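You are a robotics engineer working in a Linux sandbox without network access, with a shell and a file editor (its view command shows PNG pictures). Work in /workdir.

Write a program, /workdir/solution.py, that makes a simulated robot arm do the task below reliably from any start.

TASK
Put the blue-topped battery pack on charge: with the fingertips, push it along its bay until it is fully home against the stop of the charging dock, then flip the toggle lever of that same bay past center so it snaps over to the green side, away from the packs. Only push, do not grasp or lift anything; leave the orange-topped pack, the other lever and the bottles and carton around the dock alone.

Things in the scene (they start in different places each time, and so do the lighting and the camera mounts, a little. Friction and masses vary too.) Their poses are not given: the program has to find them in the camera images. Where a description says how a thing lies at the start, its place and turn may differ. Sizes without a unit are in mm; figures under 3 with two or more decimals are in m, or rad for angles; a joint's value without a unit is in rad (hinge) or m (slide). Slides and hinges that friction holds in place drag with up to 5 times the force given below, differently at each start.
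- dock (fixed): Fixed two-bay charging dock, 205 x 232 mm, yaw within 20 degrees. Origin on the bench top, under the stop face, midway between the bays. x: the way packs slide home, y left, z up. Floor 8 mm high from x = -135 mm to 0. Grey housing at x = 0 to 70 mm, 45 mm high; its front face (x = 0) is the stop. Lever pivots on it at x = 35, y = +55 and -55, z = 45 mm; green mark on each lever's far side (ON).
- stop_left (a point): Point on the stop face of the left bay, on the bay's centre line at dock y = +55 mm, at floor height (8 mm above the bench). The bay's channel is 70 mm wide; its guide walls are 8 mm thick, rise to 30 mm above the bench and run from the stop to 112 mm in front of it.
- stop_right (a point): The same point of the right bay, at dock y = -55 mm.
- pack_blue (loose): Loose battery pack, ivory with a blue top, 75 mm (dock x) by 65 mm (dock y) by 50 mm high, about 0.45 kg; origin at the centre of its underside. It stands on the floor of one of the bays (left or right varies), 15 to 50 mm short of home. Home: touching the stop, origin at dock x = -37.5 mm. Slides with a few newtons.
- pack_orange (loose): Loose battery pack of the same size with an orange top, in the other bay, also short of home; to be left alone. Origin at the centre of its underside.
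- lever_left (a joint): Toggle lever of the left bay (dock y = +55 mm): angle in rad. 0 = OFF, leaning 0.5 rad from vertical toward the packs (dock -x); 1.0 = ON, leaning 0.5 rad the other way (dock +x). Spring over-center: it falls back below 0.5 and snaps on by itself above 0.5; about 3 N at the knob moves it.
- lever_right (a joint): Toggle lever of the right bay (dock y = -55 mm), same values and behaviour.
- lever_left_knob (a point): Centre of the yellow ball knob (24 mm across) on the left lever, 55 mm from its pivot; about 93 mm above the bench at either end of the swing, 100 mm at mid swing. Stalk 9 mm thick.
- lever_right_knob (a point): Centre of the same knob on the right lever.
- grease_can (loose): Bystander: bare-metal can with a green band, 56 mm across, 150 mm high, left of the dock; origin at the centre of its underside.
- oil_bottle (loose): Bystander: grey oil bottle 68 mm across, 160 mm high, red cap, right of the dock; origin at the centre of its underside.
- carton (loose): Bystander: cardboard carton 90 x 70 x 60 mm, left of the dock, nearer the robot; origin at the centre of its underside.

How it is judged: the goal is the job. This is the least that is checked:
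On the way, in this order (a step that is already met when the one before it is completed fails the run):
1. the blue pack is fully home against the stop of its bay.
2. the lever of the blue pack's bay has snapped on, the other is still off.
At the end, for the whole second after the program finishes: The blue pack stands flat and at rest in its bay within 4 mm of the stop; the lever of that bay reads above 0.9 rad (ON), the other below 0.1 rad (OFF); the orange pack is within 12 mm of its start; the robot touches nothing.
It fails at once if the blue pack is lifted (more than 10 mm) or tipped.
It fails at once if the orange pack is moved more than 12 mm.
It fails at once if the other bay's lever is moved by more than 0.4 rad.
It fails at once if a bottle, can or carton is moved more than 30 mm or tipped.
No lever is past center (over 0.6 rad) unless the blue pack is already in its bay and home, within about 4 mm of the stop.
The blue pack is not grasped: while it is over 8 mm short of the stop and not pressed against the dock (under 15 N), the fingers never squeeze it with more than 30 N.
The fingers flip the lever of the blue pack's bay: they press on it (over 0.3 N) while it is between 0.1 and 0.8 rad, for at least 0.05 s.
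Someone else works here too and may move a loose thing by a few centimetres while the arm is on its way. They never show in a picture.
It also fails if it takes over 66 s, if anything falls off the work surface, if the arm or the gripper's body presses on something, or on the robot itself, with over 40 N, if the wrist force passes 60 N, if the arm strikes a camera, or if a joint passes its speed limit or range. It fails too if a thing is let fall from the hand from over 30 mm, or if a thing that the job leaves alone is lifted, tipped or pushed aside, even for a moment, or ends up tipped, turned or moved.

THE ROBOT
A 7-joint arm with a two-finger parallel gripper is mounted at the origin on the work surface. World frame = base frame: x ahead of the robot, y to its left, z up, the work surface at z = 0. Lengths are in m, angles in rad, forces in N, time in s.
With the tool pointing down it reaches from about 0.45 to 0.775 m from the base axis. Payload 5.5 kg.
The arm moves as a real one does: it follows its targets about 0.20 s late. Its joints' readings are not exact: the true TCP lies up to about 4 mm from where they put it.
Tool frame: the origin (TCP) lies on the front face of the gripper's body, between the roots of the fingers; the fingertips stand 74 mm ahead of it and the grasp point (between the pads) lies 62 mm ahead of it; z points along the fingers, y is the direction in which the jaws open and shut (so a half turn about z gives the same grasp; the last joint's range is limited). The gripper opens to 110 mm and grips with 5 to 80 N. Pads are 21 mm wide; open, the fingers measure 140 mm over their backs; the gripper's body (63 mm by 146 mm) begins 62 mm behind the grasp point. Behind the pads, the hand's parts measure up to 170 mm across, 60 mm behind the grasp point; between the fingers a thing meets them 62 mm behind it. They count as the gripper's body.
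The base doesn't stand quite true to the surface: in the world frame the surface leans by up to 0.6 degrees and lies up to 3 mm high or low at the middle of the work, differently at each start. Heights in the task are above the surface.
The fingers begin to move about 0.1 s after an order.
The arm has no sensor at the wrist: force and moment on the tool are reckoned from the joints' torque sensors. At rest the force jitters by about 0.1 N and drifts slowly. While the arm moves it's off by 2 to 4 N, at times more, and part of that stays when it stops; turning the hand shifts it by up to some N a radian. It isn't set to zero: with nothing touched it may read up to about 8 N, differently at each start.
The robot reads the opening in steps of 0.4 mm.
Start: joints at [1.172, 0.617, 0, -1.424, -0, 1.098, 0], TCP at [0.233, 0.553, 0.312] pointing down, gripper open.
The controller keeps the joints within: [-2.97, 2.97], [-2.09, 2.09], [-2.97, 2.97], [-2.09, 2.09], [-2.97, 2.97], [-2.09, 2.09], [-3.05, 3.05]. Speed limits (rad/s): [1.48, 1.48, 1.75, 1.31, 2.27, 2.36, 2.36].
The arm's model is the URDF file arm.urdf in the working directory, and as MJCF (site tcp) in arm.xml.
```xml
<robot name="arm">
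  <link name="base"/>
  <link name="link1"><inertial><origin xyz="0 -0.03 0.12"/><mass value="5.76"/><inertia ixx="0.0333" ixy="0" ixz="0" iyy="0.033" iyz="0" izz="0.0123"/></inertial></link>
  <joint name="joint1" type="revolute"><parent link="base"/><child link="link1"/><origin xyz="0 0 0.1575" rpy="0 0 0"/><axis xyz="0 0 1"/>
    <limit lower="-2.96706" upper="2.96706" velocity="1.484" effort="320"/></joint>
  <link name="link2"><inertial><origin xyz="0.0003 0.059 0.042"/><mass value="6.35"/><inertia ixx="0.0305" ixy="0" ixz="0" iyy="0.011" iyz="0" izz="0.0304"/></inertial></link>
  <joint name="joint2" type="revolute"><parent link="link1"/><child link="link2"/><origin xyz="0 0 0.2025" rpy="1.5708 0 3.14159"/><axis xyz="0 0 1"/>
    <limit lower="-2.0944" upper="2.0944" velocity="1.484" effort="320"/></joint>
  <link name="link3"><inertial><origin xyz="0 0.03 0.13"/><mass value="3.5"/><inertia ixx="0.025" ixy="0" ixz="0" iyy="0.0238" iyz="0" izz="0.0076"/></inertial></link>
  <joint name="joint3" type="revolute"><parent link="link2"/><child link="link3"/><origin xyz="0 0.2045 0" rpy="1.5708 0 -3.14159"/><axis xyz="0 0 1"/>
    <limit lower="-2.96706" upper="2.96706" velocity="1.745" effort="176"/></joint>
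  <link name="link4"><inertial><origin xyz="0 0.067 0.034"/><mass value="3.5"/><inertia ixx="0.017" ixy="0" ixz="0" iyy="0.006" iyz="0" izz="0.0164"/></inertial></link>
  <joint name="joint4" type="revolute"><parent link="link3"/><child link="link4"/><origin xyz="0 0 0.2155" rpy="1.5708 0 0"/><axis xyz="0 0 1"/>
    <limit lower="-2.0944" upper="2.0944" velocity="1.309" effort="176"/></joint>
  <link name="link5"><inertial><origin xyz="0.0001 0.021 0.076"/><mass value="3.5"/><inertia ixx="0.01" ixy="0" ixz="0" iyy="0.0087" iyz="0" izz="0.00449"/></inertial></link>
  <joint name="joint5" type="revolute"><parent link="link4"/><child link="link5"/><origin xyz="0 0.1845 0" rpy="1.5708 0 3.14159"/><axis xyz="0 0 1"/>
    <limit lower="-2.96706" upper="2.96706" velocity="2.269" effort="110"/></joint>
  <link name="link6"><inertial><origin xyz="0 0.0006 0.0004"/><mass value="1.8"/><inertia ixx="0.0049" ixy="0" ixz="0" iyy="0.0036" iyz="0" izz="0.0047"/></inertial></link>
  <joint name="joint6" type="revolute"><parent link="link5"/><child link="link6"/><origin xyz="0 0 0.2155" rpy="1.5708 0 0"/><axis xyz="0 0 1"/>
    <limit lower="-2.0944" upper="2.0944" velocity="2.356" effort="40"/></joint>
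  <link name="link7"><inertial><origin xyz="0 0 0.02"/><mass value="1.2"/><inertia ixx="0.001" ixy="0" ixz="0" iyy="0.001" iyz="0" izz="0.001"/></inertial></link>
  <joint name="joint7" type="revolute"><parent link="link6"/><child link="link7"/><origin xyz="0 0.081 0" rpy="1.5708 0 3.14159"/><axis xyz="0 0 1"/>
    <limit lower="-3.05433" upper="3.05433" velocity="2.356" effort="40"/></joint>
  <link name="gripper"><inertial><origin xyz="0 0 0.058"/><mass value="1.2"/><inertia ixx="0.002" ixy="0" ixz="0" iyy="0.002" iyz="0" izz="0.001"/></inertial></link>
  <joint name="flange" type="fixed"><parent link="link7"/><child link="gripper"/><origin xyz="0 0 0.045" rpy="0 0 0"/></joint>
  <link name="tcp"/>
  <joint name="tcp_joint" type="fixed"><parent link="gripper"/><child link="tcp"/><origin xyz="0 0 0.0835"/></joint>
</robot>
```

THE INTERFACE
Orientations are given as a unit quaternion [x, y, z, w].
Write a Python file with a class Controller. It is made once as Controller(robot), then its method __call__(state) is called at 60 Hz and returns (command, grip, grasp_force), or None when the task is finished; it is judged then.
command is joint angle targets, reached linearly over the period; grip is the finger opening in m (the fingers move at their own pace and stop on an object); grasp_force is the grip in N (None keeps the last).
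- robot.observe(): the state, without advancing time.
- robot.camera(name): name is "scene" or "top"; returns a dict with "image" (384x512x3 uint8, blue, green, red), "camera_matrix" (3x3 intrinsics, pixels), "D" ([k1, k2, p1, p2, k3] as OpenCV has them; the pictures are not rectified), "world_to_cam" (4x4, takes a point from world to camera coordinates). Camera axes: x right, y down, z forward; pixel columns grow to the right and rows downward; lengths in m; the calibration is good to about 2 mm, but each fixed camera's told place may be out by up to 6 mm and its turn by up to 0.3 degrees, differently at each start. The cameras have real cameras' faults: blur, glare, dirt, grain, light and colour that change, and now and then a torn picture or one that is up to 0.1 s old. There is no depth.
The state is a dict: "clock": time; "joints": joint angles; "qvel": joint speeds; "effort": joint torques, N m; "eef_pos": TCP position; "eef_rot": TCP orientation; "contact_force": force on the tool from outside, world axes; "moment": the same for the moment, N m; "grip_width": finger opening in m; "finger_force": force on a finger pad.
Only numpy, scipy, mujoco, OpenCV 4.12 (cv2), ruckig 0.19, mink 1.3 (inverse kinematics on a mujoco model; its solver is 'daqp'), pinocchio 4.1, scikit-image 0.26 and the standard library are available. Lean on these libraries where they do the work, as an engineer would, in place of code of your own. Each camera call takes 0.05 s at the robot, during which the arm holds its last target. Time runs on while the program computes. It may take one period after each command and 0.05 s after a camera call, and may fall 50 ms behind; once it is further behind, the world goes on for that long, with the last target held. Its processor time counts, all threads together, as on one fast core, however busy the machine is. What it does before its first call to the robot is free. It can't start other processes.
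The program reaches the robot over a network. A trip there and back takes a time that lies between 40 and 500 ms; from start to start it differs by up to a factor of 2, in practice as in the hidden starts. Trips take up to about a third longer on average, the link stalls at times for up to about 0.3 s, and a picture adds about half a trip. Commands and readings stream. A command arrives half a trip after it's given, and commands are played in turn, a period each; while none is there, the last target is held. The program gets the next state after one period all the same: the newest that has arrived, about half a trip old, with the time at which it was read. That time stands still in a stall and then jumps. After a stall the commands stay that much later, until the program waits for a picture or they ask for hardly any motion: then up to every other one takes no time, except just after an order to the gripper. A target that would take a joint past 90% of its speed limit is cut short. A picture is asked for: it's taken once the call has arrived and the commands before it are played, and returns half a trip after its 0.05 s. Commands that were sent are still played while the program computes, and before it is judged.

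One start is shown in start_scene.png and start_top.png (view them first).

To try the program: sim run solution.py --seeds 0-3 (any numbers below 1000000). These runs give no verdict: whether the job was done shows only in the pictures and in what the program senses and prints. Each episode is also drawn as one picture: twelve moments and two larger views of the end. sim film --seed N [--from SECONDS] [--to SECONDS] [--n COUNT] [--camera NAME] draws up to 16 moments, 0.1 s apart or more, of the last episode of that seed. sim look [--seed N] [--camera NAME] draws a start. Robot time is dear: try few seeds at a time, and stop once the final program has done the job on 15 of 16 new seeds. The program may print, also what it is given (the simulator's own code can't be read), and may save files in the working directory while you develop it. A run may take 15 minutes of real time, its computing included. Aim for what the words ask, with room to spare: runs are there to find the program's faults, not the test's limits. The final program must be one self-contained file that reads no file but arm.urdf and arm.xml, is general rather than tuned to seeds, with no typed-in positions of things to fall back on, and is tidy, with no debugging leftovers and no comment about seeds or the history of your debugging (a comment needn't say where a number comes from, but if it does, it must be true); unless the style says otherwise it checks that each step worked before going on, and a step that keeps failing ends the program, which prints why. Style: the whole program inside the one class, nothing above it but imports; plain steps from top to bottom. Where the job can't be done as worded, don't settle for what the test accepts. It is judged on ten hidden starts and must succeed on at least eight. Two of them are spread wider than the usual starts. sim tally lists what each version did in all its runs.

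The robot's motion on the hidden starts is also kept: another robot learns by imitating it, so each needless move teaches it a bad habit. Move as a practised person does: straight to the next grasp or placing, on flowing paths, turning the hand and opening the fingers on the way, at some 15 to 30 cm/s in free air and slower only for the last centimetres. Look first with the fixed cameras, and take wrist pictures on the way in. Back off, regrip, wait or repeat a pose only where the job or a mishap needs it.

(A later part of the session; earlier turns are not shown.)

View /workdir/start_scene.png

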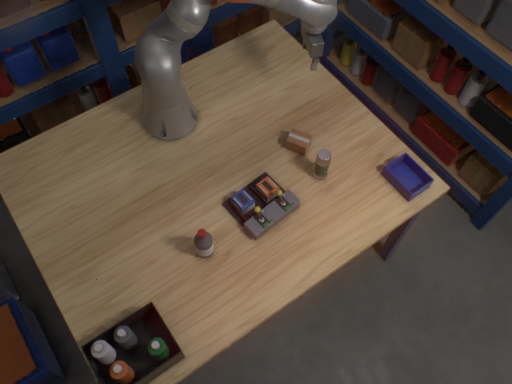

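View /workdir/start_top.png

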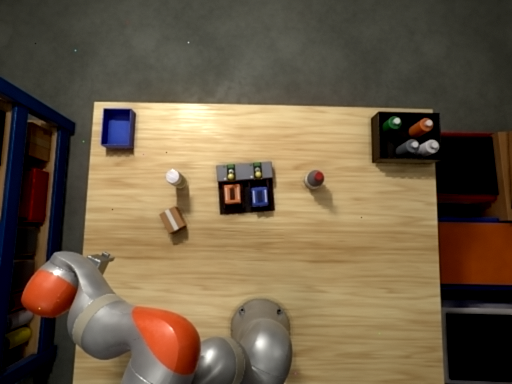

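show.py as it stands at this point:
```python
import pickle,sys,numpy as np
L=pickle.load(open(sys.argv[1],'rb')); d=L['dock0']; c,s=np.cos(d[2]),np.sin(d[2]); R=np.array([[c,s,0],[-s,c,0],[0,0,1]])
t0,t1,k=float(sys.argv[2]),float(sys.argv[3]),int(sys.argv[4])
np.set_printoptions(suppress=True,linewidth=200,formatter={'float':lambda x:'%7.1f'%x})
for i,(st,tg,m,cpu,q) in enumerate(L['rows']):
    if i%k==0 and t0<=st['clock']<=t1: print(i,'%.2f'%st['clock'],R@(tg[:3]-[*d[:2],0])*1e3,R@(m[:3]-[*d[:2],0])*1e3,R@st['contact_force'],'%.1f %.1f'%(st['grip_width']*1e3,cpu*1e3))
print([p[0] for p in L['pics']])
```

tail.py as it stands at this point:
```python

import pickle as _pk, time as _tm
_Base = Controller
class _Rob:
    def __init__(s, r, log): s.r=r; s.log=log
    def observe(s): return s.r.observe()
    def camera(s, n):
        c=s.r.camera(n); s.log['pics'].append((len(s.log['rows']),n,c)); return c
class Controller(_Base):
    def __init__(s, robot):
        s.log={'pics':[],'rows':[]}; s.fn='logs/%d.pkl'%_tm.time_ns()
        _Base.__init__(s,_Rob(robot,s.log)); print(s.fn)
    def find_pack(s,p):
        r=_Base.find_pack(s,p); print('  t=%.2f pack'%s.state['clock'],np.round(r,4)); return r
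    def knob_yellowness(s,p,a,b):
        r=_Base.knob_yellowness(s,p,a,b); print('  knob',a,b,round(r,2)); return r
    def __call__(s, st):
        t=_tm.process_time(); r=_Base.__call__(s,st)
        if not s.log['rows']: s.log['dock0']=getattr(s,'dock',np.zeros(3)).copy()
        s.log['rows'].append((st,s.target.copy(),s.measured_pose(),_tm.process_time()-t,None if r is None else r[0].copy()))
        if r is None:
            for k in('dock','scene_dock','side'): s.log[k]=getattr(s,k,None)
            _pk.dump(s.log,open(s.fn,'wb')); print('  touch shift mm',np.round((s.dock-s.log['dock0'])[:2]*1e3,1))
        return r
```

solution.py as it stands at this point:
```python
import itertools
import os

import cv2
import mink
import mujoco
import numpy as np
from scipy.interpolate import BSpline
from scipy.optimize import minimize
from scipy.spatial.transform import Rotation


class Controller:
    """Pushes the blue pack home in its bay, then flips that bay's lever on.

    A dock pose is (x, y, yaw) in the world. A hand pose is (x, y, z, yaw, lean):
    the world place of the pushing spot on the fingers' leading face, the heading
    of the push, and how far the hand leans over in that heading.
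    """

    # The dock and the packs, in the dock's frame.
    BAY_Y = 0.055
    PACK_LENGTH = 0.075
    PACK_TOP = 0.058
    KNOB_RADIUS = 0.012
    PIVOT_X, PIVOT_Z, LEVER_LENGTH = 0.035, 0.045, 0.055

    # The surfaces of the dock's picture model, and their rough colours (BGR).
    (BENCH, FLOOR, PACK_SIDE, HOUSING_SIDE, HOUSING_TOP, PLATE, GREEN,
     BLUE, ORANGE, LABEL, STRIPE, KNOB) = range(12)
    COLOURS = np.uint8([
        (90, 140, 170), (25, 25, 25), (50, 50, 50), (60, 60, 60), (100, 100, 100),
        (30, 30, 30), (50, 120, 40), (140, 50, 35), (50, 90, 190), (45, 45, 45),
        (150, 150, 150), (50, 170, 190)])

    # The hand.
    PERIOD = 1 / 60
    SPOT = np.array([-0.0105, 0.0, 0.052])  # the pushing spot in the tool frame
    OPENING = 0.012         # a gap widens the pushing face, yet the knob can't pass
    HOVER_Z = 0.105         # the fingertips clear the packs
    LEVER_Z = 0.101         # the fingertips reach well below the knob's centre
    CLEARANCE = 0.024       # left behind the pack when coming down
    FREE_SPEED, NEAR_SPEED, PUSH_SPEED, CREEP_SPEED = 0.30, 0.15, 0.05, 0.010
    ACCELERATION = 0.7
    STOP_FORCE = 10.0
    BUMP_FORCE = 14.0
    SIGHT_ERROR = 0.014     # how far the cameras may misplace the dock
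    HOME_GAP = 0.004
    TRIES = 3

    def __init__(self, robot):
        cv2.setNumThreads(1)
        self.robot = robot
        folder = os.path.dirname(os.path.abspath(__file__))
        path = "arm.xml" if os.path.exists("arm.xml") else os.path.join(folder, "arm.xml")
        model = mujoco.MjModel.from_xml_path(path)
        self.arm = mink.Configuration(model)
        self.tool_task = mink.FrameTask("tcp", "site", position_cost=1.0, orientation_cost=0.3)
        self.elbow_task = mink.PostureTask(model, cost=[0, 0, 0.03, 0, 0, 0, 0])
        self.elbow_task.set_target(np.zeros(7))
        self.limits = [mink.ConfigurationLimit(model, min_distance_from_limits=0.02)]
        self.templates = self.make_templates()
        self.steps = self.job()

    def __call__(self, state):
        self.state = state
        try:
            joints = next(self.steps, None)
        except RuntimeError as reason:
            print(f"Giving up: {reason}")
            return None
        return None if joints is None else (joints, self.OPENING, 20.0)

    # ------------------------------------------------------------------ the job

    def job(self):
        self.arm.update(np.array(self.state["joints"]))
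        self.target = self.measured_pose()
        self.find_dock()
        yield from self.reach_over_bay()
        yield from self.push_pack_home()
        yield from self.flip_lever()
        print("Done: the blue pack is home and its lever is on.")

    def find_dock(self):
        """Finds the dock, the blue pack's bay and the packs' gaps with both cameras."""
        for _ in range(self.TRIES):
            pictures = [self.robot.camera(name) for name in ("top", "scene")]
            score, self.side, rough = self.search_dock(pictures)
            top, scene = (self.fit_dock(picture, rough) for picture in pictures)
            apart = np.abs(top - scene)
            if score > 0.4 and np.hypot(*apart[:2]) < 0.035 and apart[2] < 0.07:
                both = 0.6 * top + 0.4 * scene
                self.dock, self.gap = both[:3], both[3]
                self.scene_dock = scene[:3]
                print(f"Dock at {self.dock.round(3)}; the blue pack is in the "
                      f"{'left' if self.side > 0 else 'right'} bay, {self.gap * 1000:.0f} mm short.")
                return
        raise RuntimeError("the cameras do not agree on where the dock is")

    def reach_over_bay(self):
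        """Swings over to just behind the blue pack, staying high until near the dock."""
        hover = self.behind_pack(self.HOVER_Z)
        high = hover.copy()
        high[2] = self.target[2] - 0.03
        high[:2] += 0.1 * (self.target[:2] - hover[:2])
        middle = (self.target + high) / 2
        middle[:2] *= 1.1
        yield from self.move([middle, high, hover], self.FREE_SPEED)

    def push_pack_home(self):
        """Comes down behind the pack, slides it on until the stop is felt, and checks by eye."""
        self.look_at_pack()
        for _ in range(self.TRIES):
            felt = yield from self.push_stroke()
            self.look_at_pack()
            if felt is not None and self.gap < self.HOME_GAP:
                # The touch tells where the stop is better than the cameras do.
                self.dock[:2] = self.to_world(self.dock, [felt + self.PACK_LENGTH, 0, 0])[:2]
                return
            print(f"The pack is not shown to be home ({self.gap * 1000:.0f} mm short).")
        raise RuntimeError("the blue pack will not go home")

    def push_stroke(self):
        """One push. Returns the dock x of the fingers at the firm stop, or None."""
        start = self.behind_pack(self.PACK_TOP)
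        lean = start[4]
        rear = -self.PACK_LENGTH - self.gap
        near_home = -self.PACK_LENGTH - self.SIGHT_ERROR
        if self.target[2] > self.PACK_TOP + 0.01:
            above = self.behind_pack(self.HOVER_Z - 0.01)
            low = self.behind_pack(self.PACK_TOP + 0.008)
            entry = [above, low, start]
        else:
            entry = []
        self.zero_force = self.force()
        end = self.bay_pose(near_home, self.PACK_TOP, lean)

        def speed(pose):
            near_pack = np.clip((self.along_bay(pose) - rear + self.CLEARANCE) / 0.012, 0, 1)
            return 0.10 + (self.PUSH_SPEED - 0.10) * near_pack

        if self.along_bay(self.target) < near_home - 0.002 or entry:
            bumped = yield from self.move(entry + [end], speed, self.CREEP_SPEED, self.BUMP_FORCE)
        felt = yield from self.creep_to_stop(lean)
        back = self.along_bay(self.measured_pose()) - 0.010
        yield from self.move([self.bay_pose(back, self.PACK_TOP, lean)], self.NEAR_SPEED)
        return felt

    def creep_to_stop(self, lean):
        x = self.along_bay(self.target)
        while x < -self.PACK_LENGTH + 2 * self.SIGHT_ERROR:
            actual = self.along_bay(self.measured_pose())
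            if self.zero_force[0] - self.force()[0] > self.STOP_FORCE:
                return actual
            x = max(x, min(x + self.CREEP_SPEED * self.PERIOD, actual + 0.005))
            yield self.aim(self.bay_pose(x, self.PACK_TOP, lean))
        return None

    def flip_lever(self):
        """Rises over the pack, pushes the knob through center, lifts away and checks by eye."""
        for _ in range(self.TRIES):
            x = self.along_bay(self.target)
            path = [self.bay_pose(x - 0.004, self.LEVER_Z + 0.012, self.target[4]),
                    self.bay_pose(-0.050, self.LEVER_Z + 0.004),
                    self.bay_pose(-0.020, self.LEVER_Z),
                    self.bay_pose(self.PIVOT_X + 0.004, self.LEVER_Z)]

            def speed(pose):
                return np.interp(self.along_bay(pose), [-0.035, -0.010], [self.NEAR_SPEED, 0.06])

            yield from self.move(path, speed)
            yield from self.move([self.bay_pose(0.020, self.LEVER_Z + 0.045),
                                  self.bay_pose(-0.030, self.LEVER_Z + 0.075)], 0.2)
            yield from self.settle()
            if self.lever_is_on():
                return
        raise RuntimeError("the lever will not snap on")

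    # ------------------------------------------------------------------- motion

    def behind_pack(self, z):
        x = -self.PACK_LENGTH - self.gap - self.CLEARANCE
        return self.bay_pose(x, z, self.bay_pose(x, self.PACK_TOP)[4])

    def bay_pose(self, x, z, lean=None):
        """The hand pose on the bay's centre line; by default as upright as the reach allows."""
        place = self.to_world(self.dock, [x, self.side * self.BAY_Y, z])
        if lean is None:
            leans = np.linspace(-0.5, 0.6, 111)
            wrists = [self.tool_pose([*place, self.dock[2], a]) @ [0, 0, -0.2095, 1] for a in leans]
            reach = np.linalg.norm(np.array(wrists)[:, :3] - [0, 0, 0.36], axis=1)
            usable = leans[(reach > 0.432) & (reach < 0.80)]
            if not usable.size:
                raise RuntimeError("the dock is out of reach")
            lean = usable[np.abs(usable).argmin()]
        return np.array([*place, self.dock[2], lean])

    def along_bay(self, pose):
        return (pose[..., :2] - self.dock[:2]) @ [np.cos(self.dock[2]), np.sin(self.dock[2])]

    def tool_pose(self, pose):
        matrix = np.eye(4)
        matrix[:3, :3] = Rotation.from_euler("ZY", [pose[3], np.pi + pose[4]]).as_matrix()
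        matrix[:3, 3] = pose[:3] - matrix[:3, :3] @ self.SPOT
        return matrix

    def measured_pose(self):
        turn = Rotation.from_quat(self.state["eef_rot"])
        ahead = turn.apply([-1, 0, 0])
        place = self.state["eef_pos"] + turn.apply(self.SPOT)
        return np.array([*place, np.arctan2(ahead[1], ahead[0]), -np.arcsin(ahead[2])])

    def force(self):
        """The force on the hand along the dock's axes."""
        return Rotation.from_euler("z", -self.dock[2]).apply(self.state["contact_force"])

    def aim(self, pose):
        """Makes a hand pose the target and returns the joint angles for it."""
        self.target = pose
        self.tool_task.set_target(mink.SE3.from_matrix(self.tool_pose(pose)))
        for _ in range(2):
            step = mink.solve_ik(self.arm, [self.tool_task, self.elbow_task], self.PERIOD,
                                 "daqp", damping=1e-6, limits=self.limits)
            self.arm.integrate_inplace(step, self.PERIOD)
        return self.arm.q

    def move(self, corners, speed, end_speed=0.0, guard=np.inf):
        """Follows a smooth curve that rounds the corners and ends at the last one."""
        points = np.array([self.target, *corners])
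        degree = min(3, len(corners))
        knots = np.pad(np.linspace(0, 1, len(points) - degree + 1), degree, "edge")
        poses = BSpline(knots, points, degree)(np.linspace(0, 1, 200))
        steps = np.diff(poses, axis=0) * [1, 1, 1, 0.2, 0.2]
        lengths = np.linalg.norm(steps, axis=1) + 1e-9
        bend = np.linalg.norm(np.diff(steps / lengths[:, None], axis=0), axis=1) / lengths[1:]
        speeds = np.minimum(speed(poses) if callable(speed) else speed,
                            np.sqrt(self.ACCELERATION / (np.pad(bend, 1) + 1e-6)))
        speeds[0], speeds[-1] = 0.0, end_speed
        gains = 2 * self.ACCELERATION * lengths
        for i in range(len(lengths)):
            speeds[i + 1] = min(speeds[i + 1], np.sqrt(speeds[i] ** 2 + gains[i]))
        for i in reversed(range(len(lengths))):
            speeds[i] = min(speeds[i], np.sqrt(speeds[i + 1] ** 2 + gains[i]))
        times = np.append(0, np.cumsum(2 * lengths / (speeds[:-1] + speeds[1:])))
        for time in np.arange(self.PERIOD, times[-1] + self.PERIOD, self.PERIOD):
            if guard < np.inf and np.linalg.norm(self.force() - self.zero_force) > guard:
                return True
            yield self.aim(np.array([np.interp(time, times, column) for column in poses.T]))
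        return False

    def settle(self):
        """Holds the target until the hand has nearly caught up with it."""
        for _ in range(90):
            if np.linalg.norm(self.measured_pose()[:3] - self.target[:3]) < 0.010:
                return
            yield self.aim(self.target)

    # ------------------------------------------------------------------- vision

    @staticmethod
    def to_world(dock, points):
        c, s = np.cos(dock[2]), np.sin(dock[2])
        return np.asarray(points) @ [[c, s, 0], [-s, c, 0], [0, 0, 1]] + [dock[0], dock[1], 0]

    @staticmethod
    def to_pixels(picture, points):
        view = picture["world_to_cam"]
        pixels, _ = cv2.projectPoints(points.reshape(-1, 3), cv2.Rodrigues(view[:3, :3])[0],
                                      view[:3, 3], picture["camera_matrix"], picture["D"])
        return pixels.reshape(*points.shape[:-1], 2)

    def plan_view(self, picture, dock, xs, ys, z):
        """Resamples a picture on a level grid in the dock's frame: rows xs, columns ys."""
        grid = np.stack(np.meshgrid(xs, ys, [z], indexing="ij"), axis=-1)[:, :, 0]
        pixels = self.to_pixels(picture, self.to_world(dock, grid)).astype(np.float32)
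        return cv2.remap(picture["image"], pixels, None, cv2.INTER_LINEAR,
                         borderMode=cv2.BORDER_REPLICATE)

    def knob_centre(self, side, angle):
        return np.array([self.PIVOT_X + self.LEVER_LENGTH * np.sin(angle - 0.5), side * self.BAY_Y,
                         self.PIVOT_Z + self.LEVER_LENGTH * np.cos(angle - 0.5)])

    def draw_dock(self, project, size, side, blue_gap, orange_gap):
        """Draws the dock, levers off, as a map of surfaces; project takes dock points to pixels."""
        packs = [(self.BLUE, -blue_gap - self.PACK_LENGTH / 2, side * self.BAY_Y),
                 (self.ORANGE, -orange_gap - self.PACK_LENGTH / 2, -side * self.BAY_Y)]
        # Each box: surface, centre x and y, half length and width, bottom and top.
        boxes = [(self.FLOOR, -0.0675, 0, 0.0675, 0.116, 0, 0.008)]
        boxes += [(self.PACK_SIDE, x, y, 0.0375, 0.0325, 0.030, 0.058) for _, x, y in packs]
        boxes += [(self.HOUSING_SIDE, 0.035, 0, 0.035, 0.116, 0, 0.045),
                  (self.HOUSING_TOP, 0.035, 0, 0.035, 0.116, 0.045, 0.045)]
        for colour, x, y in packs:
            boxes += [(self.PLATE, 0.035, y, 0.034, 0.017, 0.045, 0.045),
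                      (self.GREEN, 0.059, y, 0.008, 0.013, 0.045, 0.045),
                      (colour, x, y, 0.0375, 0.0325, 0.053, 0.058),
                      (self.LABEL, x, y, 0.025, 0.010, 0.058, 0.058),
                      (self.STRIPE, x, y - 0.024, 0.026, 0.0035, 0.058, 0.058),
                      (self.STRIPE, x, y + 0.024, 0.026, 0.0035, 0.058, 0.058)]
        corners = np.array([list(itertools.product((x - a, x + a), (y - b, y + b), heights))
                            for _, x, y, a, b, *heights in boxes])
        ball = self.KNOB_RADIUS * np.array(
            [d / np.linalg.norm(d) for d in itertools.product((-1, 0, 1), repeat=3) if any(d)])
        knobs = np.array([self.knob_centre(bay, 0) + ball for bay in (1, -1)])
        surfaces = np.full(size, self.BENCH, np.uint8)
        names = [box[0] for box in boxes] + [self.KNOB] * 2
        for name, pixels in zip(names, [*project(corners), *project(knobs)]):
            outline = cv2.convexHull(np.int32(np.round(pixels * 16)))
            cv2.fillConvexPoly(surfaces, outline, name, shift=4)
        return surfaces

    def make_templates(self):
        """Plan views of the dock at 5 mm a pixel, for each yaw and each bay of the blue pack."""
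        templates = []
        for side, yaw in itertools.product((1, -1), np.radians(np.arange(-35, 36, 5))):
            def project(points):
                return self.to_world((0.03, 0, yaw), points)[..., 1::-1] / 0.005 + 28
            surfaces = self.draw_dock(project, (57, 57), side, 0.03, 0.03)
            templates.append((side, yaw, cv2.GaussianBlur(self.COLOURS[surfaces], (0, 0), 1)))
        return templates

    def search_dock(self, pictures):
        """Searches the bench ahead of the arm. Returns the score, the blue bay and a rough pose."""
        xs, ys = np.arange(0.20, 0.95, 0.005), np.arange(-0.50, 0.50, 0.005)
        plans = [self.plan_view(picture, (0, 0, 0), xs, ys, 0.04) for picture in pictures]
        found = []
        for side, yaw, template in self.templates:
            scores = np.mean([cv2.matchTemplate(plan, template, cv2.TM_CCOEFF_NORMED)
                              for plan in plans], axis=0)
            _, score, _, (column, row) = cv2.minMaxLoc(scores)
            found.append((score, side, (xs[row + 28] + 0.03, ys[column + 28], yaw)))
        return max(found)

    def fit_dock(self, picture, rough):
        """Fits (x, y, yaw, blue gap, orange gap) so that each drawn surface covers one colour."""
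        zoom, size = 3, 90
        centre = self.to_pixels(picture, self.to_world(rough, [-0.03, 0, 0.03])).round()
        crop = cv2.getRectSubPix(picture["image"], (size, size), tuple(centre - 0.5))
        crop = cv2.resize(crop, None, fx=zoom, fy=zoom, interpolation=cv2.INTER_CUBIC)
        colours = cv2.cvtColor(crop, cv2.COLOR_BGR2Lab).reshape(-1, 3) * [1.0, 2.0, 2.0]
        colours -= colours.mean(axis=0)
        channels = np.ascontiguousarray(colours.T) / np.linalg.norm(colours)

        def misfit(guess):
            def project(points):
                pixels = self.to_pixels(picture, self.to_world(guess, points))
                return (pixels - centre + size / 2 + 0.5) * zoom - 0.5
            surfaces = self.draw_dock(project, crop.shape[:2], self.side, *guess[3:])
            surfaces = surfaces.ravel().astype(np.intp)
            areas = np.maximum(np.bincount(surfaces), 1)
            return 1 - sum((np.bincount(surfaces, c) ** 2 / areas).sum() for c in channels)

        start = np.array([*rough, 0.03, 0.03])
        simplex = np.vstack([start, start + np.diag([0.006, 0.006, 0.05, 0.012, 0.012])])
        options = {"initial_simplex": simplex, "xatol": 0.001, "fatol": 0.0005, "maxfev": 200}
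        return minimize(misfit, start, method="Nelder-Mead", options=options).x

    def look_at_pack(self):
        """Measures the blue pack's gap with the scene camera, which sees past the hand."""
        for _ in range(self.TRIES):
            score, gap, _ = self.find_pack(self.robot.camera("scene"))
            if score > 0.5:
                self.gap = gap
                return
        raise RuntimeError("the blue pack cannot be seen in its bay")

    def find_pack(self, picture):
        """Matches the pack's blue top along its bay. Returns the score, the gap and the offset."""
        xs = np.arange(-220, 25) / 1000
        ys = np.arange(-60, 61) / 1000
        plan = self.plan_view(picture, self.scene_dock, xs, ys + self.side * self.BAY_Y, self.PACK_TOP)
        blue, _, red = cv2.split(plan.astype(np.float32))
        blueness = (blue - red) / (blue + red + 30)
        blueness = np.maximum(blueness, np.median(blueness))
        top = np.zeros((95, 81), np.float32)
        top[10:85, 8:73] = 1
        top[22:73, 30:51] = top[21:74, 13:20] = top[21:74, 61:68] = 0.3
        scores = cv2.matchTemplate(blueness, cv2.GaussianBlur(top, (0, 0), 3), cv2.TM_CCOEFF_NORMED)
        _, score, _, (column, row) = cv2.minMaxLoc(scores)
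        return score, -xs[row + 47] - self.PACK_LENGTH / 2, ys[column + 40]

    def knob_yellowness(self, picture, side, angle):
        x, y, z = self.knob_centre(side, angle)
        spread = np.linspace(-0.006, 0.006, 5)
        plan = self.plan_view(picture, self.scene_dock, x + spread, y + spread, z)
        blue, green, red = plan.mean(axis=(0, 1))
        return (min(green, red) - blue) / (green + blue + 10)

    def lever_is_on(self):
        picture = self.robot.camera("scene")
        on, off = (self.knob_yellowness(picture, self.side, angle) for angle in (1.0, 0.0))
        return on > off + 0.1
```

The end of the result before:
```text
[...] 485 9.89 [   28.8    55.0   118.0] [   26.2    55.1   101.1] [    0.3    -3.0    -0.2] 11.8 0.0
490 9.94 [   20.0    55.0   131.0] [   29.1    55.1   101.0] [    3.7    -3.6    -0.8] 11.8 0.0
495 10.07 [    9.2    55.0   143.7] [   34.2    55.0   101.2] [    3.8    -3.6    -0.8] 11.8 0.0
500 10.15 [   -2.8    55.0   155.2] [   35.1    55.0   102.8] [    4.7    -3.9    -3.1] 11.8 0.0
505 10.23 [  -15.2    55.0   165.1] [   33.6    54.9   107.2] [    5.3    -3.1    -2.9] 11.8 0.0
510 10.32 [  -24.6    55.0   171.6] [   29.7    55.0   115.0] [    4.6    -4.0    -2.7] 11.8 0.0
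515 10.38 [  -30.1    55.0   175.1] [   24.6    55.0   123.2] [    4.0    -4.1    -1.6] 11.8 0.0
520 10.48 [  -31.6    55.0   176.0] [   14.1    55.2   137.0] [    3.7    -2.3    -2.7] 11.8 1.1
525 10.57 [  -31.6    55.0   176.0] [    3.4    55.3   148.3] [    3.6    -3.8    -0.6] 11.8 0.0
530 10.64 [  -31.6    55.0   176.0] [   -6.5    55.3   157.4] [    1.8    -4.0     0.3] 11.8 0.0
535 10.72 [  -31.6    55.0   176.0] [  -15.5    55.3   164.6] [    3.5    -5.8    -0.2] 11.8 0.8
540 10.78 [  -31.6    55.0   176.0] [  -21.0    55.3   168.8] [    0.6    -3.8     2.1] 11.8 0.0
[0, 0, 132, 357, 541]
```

```bash
cd /workdir; cat > pv.py <<'E'
import pickle,sys,cv2,numpy as np
from solution import Controller
c=Controller(None); rows=[]
for f in sys.argv[1:]:
    L=pickle.load(open(f,'rb')); t=[]
    for i,n,p in [x for x in L['pics'] if x[1]=='scene'][:5]:
        t.append(c.plan_view(p,L['scene_dock'],np.arange(.1,-.2,-.0008),np.arange(.14,-.14,-.0008),.058))
    t+=[t[0]*0]*(5-len(t)); rows.append(np.hstack(t))
cv2.imwrite('z.png',np.vstack(rows))
E
python pv.py logs/*.pkl
python - <<'E'
import pickle,glob,numpy as np
from scipy.optimize import least_squares
from scipy.signal import lfilter
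L=pickle.load(open(glob.glob('/workdir/logs/*')[0],'rb'))
R=L['rows'][1:132]; q=np.array([r[4] for r in R]); 
for a,b in((133,339),):
    R=L['rows'][a:b]; u=np.array([r[1][2] for r in R]); y=np.array([r[2][2] for r in R]); t=np.array([r[0]['clock'] for r in R]); t=t-np.median(t-np.arange(len(t))/60)
    T=np.arange(-500,4000)/1000; U=np.interp(T,np.arange(len(u))/60,u)
    def f(p):
        x=U-U[0]
        for tau in p[1:]:
            al=np.exp(-.001/abs(tau)); x=lfilter([1-al],[1,-al],x)
        return (np.interp(t-p[0],T,x+U[0])-y)[12:]*1e3
    r=least_squares(f,[.2,.1,.03]); print(r.x,r.fun.std())
E
```

View /workdir/z.png

```text
[ 2.28988501e-01  1.31401994e-01 -5.75124137e-05] 0.11592476284369208
```

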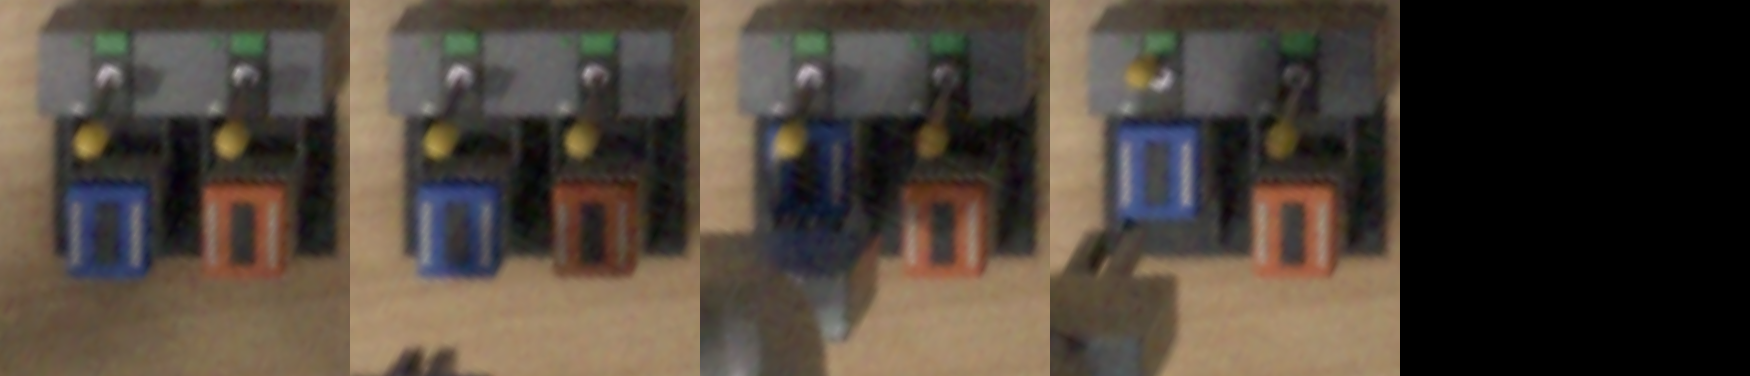

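```bash
cd /workdir; python show.py logs/1799213723838444933.pkl 4.85 5.15 1; python - <<'E'
s=open('solution.py').read()
a=s.index('    # The hand.'); b=s.index('    def __init__')
s=s[:a]+'''    # The hand and its motion.
    PERIOD = 1 / 60
    SPOT = np.array([-0.0105, 0.0, 0.052])  # the pushing spot in the tool frame
    OPENING = 0.012      # a gap widens the pushing face, yet the knob cannot pass
    HOVER_Z = 0.105      # height of the spot at which the fingertips clear the packs
    CLEARANCE = 0.026    # room left behind the pack when coming down
    FREE_SPEED, NEAR_SPEED, PUSH_SPEED, CREEP_SPEED = 0.30, 0.15, 0.05, 0.007
    ACCELERATION = 0.7
    MAX_LEAD = 0.0028    # of the target over the hand: bounds the force on the stop
    STOP_FORCE = 9.0     # a rise that the sliding pack cannot cause
    BUMP_FORCE = 20.0
    SIGHT_ERROR = 0.013  # how far the cameras may misplace the stop
    TRIES = 3

'''+s[b:]
s=s.replace('''        self.templates = self.make_templates()
''','''        self.forces = collections.deque(maxlen=40)
        self.templates = self.make_templates()
''').replace('import itertools','import collections\nimport itertools')
s=s.replace('''        self.state = state
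''','''        self.state = state
        self.forces.append(np.array(state["contact_force"]))
''')
s=s.replace('''        yield from self.flip_lever()
''','''        yield from self.flip_lever()
        self.check_result()
''')
a=s.index('    def push_pack_home'); b=s.index('    # ------------------------------------------------------------------- motion')
s=s[:a]+'''    def push_pack_home(self):
        """Slides the pack along its bay until the stop is felt where the stop should be."""
        for _ in range(self.TRIES):
            self.gap = self.look_at_pack()  # someone may have moved it meanwhile
            clear = yield from self.slide_pack()
            felt = yield from self.creep_to_stop(clear)
            x, lean = self.along_bay(self.measured_pose()), self.target[4]
            yield self.aim(self.bay_pose(x - 0.001, self.target[2], lean))  # let go at once
            if felt and abs(x + self.PACK_LENGTH) < self.SIGHT_ERROR + 0.007:
                # The touch tells where the stop is better than the cameras do.
                self.dock[:2] = self.to_world(self.dock, [x + self.PACK_LENGTH, 0, 0])[:2]
                return
            print("The push did not end at the stop; backing off to look again.")
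            yield from self.move([self.bay_pose(x - 0.015, self.target[2] + 0.005, lean),
                                  self.bay_pose(x - 0.030, self.HOVER_Z + 0.03, lean)],
                                 self.NEAR_SPEED)
            yield from self.settle()
        raise RuntimeError("the blue pack will not go home")

    def slide_pack(self):
        """Curves down behind the pack and slides it nearly home. Returns False on a bump."""
        start = self.behind_pack(self.PACK_TOP)
        end = self.bay_pose(-self.PACK_LENGTH - self.SIGHT_ERROR, self.PACK_TOP, start[4])
        path = [self.behind_pack(self.HOVER_Z - 0.010), self.behind_pack(self.PACK_TOP + 0.006),
                start, end]

        def speed(poses):
            return np.interp(self.along_bay(poses) - self.along_bay(start),
                             [0.002, 0.014], [self.NEAR_SPEED, self.PUSH_SPEED])

        return (yield from self.move(path, speed, self.CREEP_SPEED, self.BUMP_FORCE))

    def creep_to_stop(self, clear):
        """Creeps on, never far ahead of the hand. Returns whether a firm stop was felt."""
        x, lean = self.along_bay(self.target), self.target[4]
        for _ in range(round(8 / self.PERIOD) if clear else 0):
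            if -self.force_rise()[0] > self.STOP_FORCE:
                return True
            if x > -self.PACK_LENGTH + 2 * self.SIGHT_ERROR:
                break
            limit = self.along_bay(self.measured_pose()) + self.MAX_LEAD
            x = max(x, min(x + self.CREEP_SPEED * self.PERIOD, limit))
            yield self.aim(self.bay_pose(x, self.PACK_TOP, lean))
        return False

    def flip_lever(self):
        """Rises over the pack, pushes the knob through center, lifts away and checks by eye."""
        back, lean = -self.PACK_LENGTH - 0.014, self.target[4]
        approach = [self.bay_pose(back, self.PACK_TOP + 0.004, lean),
                    self.bay_pose(back, self.HOVER_Z + 0.010, lean)]

        def speed(poses):
            return np.interp(self.along_bay(poses), [-0.035, -0.012, 0.005, 0.020],
                             [self.NEAR_SPEED, self.PUSH_SPEED, self.PUSH_SPEED, 0.08])

        for sidestep in (0.0, 0.012, -0.012):
            # The fingers rise with the knob's arc, so that friction does not hold it back.
            stroke = [(-0.050, 0.106), (-0.022, 0.091), (-0.008, 0.092), (0.008, 0.104),
                      (0.025, 0.106), (self.PIVOT_X + 0.008, 0.106)]
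            yield from self.move(approach + [self.bay_pose(x, z, sidestep=sidestep)
                                             for x, z in stroke], speed)
            yield from self.move([self.bay_pose(0.020, 0.150), self.bay_pose(-0.040, 0.180)],
                                 self.FREE_SPEED)
            yield from self.settle()
            for _ in range(2):
                self.last_picture = self.robot.camera("scene")
                if self.lever_is_on(self.last_picture, self.side):
                    return
            print("The lever is not seen to be on.")
            approach = [self.bay_pose(-0.060, 0.140)]
        raise RuntimeError("the lever will not snap on")

    def check_result(self):
        if self.lever_is_on(self.last_picture, -self.side):
            raise RuntimeError("the other lever is on")
        score, gap = self.find_pack(self.last_picture)
        if score < 0.5 or gap > 0.006:
            raise RuntimeError("the lever is on, but the blue pack is not seen to be home")

'''+s[b:]
s=s.replace('''def bay_pose(self, x, z, lean=None):''','''def bay_pose(self, x, z, lean=None, sidestep=0.0):''').replace("[x, self.side * self.BAY_Y, z])","[x, self.side * self.BAY_Y + sidestep, z])")
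a=s.index('            leans = np.linspace'); b=s.index('            usable =')
s=s[:a]+'''            leans = np.linspace(-0.5, 0.6, 111)
            turns = Rotation.from_euler("ZY", [(self.dock[2], np.pi + a) for a in leans])
            wrists = place + turns.apply(self.WRIST - self.SPOT)
            reach = np.linalg.norm(wrists - self.SHOULDER, axis=1)
'''+s[b:]
s=s.replace('''    OPENING =''','''    WRIST = np.array([0.0, 0.0, -0.2095])   # the wrist's centre in the tool frame
    SHOULDER = np.array([0.0, 0.0, 0.36])
    OPENING =''')
a=s.index('    def force(self)'); b=s.index('    def aim')
s=s[:a]+'''    def force_rise(self):
        """The force on the hand less that of half a second ago, along the dock's axes."""
        rise = self.forces[-1] - np.median(list(self.forces)[:25], axis=0)
        return Rotation.from_euler("z", -self.dock[2]).apply(rise)

'''+s[b:]
s=s.replace('''            if guard < np.inf and np.linalg.norm(self.force() - self.zero_force) > guard:
                return True
''','''            if np.linalg.norm(self.force_rise()) > guard:
                return False
''').replace('''poses.T]))
        return False''','''poses.T]))
        return True''').replace('''"""Follows a smooth curve that rounds the corners and ends at the last one."""''','''"""Follows a smooth curve that rounds the corners and ends at the last one.

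        speed is a number or a function of the poses. Returns False if a force
        over guard cut the move short.
        """''')
s=s.replace('''            score, gap, _ = self.find_pack(self.robot.camera("scene"))
            if score > 0.5:
                self.gap = gap
                return
''','''            score, gap = self.find_pack(self.robot.camera("scene"))
            if score > 0.5:
                return gap
''').replace("Returns the score, the gap and the offset.","Returns the score and the gap.").replace("_, score, _, (column, row) = cv2.minMaxLoc(scores)\n        return score, -xs[row + 47] - self.PACK_LENGTH / 2, ys[column + 40]","_, score, _, (_, row) = cv2.minMaxLoc(scores)\n        return score, -xs[row + 47] - self.PACK_LENGTH / 2")
s=s.replace('''    def lever_is_on(self):
        picture = self.robot.camera("scene")
        on, off = (self.knob_yellowness(picture, self.side, angle)''','''    def lever_is_on(self, picture, side):
        on, off = (self.knob_yellowness(picture, side, angle)''')
open('solution.py','w').write(s)
t=open('tail.py').read()
t=t.replace("        if r is None:\n","        s.mini.write(_pk.dumps(s.log['rows'][-1])); s.mini.flush()\n        if r is None:\n").replace("print(s.fn)","print(s.fn); s.mini=open(s.fn+'.rows','wb')")
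open('tail.py','w').write(t)
E
cat solution.py tail.py > dev.py; sim run dev.py --seeds 1,2,3,4 2>&1| cut -c1-300
```

```text
199 4.85 [ -108.7    55.0    58.2] [ -127.4    55.0    59.9] [    2.9    -2.9    -1.5] 11.8 0.0
200 4.87 [ -107.8    55.0    58.2] [ -126.6    55.0    59.8] [    2.5    -3.7    -2.0] 11.8 0.4
201 4.88 [ -107.0    55.0    58.2] [ -125.8    55.0    59.6] [    1.3    -3.5    -1.6] 11.8 0.9
202 4.90 [ -106.2    55.0    58.2] [ -124.9    55.0    59.5] [    3.6    -3.7    -1.6] 11.8 0.0
203 4.92 [ -105.3    55.0    58.2] [ -124.2    55.0    59.4] [   -3.2    -4.6     2.4] 11.8 0.0
204 4.93 [ -104.5    55.0    58.1] [ -123.4    55.0    59.3] [   -1.8    -3.8     6.3] 11.8 0.0
205 4.95 [ -103.7    55.0    58.1] [ -122.7    55.0    59.2] [   -2.2    -3.3     6.5] 11.8 0.0
206 4.97 [ -102.8    55.0    58.1] [ -121.9    55.0    59.1] [   -0.8    -1.9     6.4] 11.8 0.0
207 4.98 [ -102.0    55.0    58.1] [ -121.0    55.0    59.0] [   -1.2    -4.3     5.9] 11.8 0.0
208 5.00 [ -101.2    55.0    58.1] [ -120.2    55.0    59.0] [   -1.2    -3.2     7.2] 11.8 0.0
209 5.02 [ -100.3    55.0    58.1] [ -119.4    55.0    58.9] [    0.1    -1.9     6.0] 11.8 0.0
210 5.03 [  -99.5    55.0    58.1] [ -119.0    55.0    58.9] [    0.3    -1.4     5.3] 11.8 0.0
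211 5.04 [  -98.7    55.0    58.0] [ -118.1    55.0    58.8] [   -0.2    -1.8     4.6] 11.8 0.0
212 5.06 [  -97.8    55.0    58.0] [ -117.3    55.0    58.7] [   -0.4    -2.1     5.9] 11.8 0.0
213 5.08 [  -97.0    55.0    58.0] [ -116.5    55.0    58.7] [   -1.1    -3.0     5.4] 11.8 0.7
214 5.10 [  -96.2    55.0    58.0] [ -115.2    55.0    58.6] [   -0.3    -2.9     5.1] 11.8 0.0
215 5.12 [  -95.3    55.0    58.0] [ -114.4    55.0    58.6] [   -1.0    -3.2     5.7] 11.8 0.0
216 5.13 [  -94.5    55.0    58.0] [ -113.5    55.0    58.5] [   -0.9    -3.8     5.8] 11.8 0.0
217 5.15 [  -93.7    55.0    58.0] [ -112.7    55.0    58.5] [   -0.6    -3.3     7.2] 11.8 0.0
[0, 0, 132, 357, 541]
seed 1: ran (11.5 s, 0.52 s of it while the program computed)
  peaks (forces smoothed over 0.04 s; joint_speed as a share of its limit): {'wrist_N': 31.96, 'joint_speed': 0.46}
  printed:
    logs/1799213905534212312.pkl
    Dock at [0.625 0.16  0.292]; the blue pack is in the right bay, 36 mm short.
      t=3.40 pack [0.8346 0.0345]
      knob -1 1.0 0.28
      knob -1 0.0 -0.12
      knob 1 1.0 -0.04
      knob 1 0.0 0.21
      t=9.97 pack [0.7678 0.0035]
    Done: the blue pack is home and its lever is on.
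      touch shift mm [-3.6 -1.1]
seed 2: ran (11.77 s, 0.51 s of it while the program computed)
  peaks (forces smoothed over 0.04 s; joint_speed as a share of its limit): {'wrist_N': 30.82, 'joint_speed': 0.38}
  printed:
    logs/1799213905533754892.pkl
    Dock at [ 0.629  0.046 -0.274]; the blue pack is in the right bay, 41 mm short.
      t=3.65 pack [0.9235 0.0385]
      knob -1 1.0 0.33
      knob -1 0.0 -0.31
      knob 1 1.0 0.03
      knob 1 0.0 0.32
      t=10.26 pack [9.1e-01 5.0e-04]
    Done: the blue pack is home and its lever is on.
      touch shift mm [-5.   1.4]
seed 3: ran (11.67 s, 0.53 s of it while the program computed)
  peaks (forces smoothed over 0.04 s; joint_speed as a share of its limit): {'wrist_N': 27.53, 'joint_speed': 0.44}
  printed:
    logs/1799213905533720632.pkl
    Dock at [ 0.626 -0.087  0.057]; the blue pack is in the right bay, 24 mm short.
      t=4.01 pack [0.9023 0.0255]
      knob -1 1.0 0.31
      knob -1 0.0 -0.26
      knob 1 1.0 0.03
      knob 1 0.0 0.3
      t=10.14 pack [0.8653 0.0015]
    Done: the blue pack is home and its lever is on.
      touch shift mm [-5.4 -0.3]
seed 4: ran (12.71 s, 0.57 s of it while the program computed)
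  peaks (forces smoothed over 0.04 s; joint_speed as a share of its limit): {'wrist_N': 26.93, 'joint_speed': 0.44}
  printed:
    logs/1799213905533807482.pkl
    Dock at [ 0.546  0.01  -0.273]; the blue pack is in the right bay, 23 mm short.
      t=3.68 pack [0.8369 0.0215]
      knob -1 1.0 0.3
      knob -1 0.0 -0.27
      knob 1 1.0 -0.01
      knob 1 0.0 0.31
      t=11.18 pack [8.389e-01 5.000e-04]
    Done: the blue pack is home and its lever is on.
      touch shift mm [ 2.1 -0.6]
seed 1 drawn, picture: /workdir/pics/film_14_1.png
seed 2 drawn, picture: /workdir/pics/film_14_2.png
seed 3 drawn, picture: /workdir/pics/film_14_3.png
seed 4 drawn, picture: /workdir/pics/film_14_4.png
4 run
```

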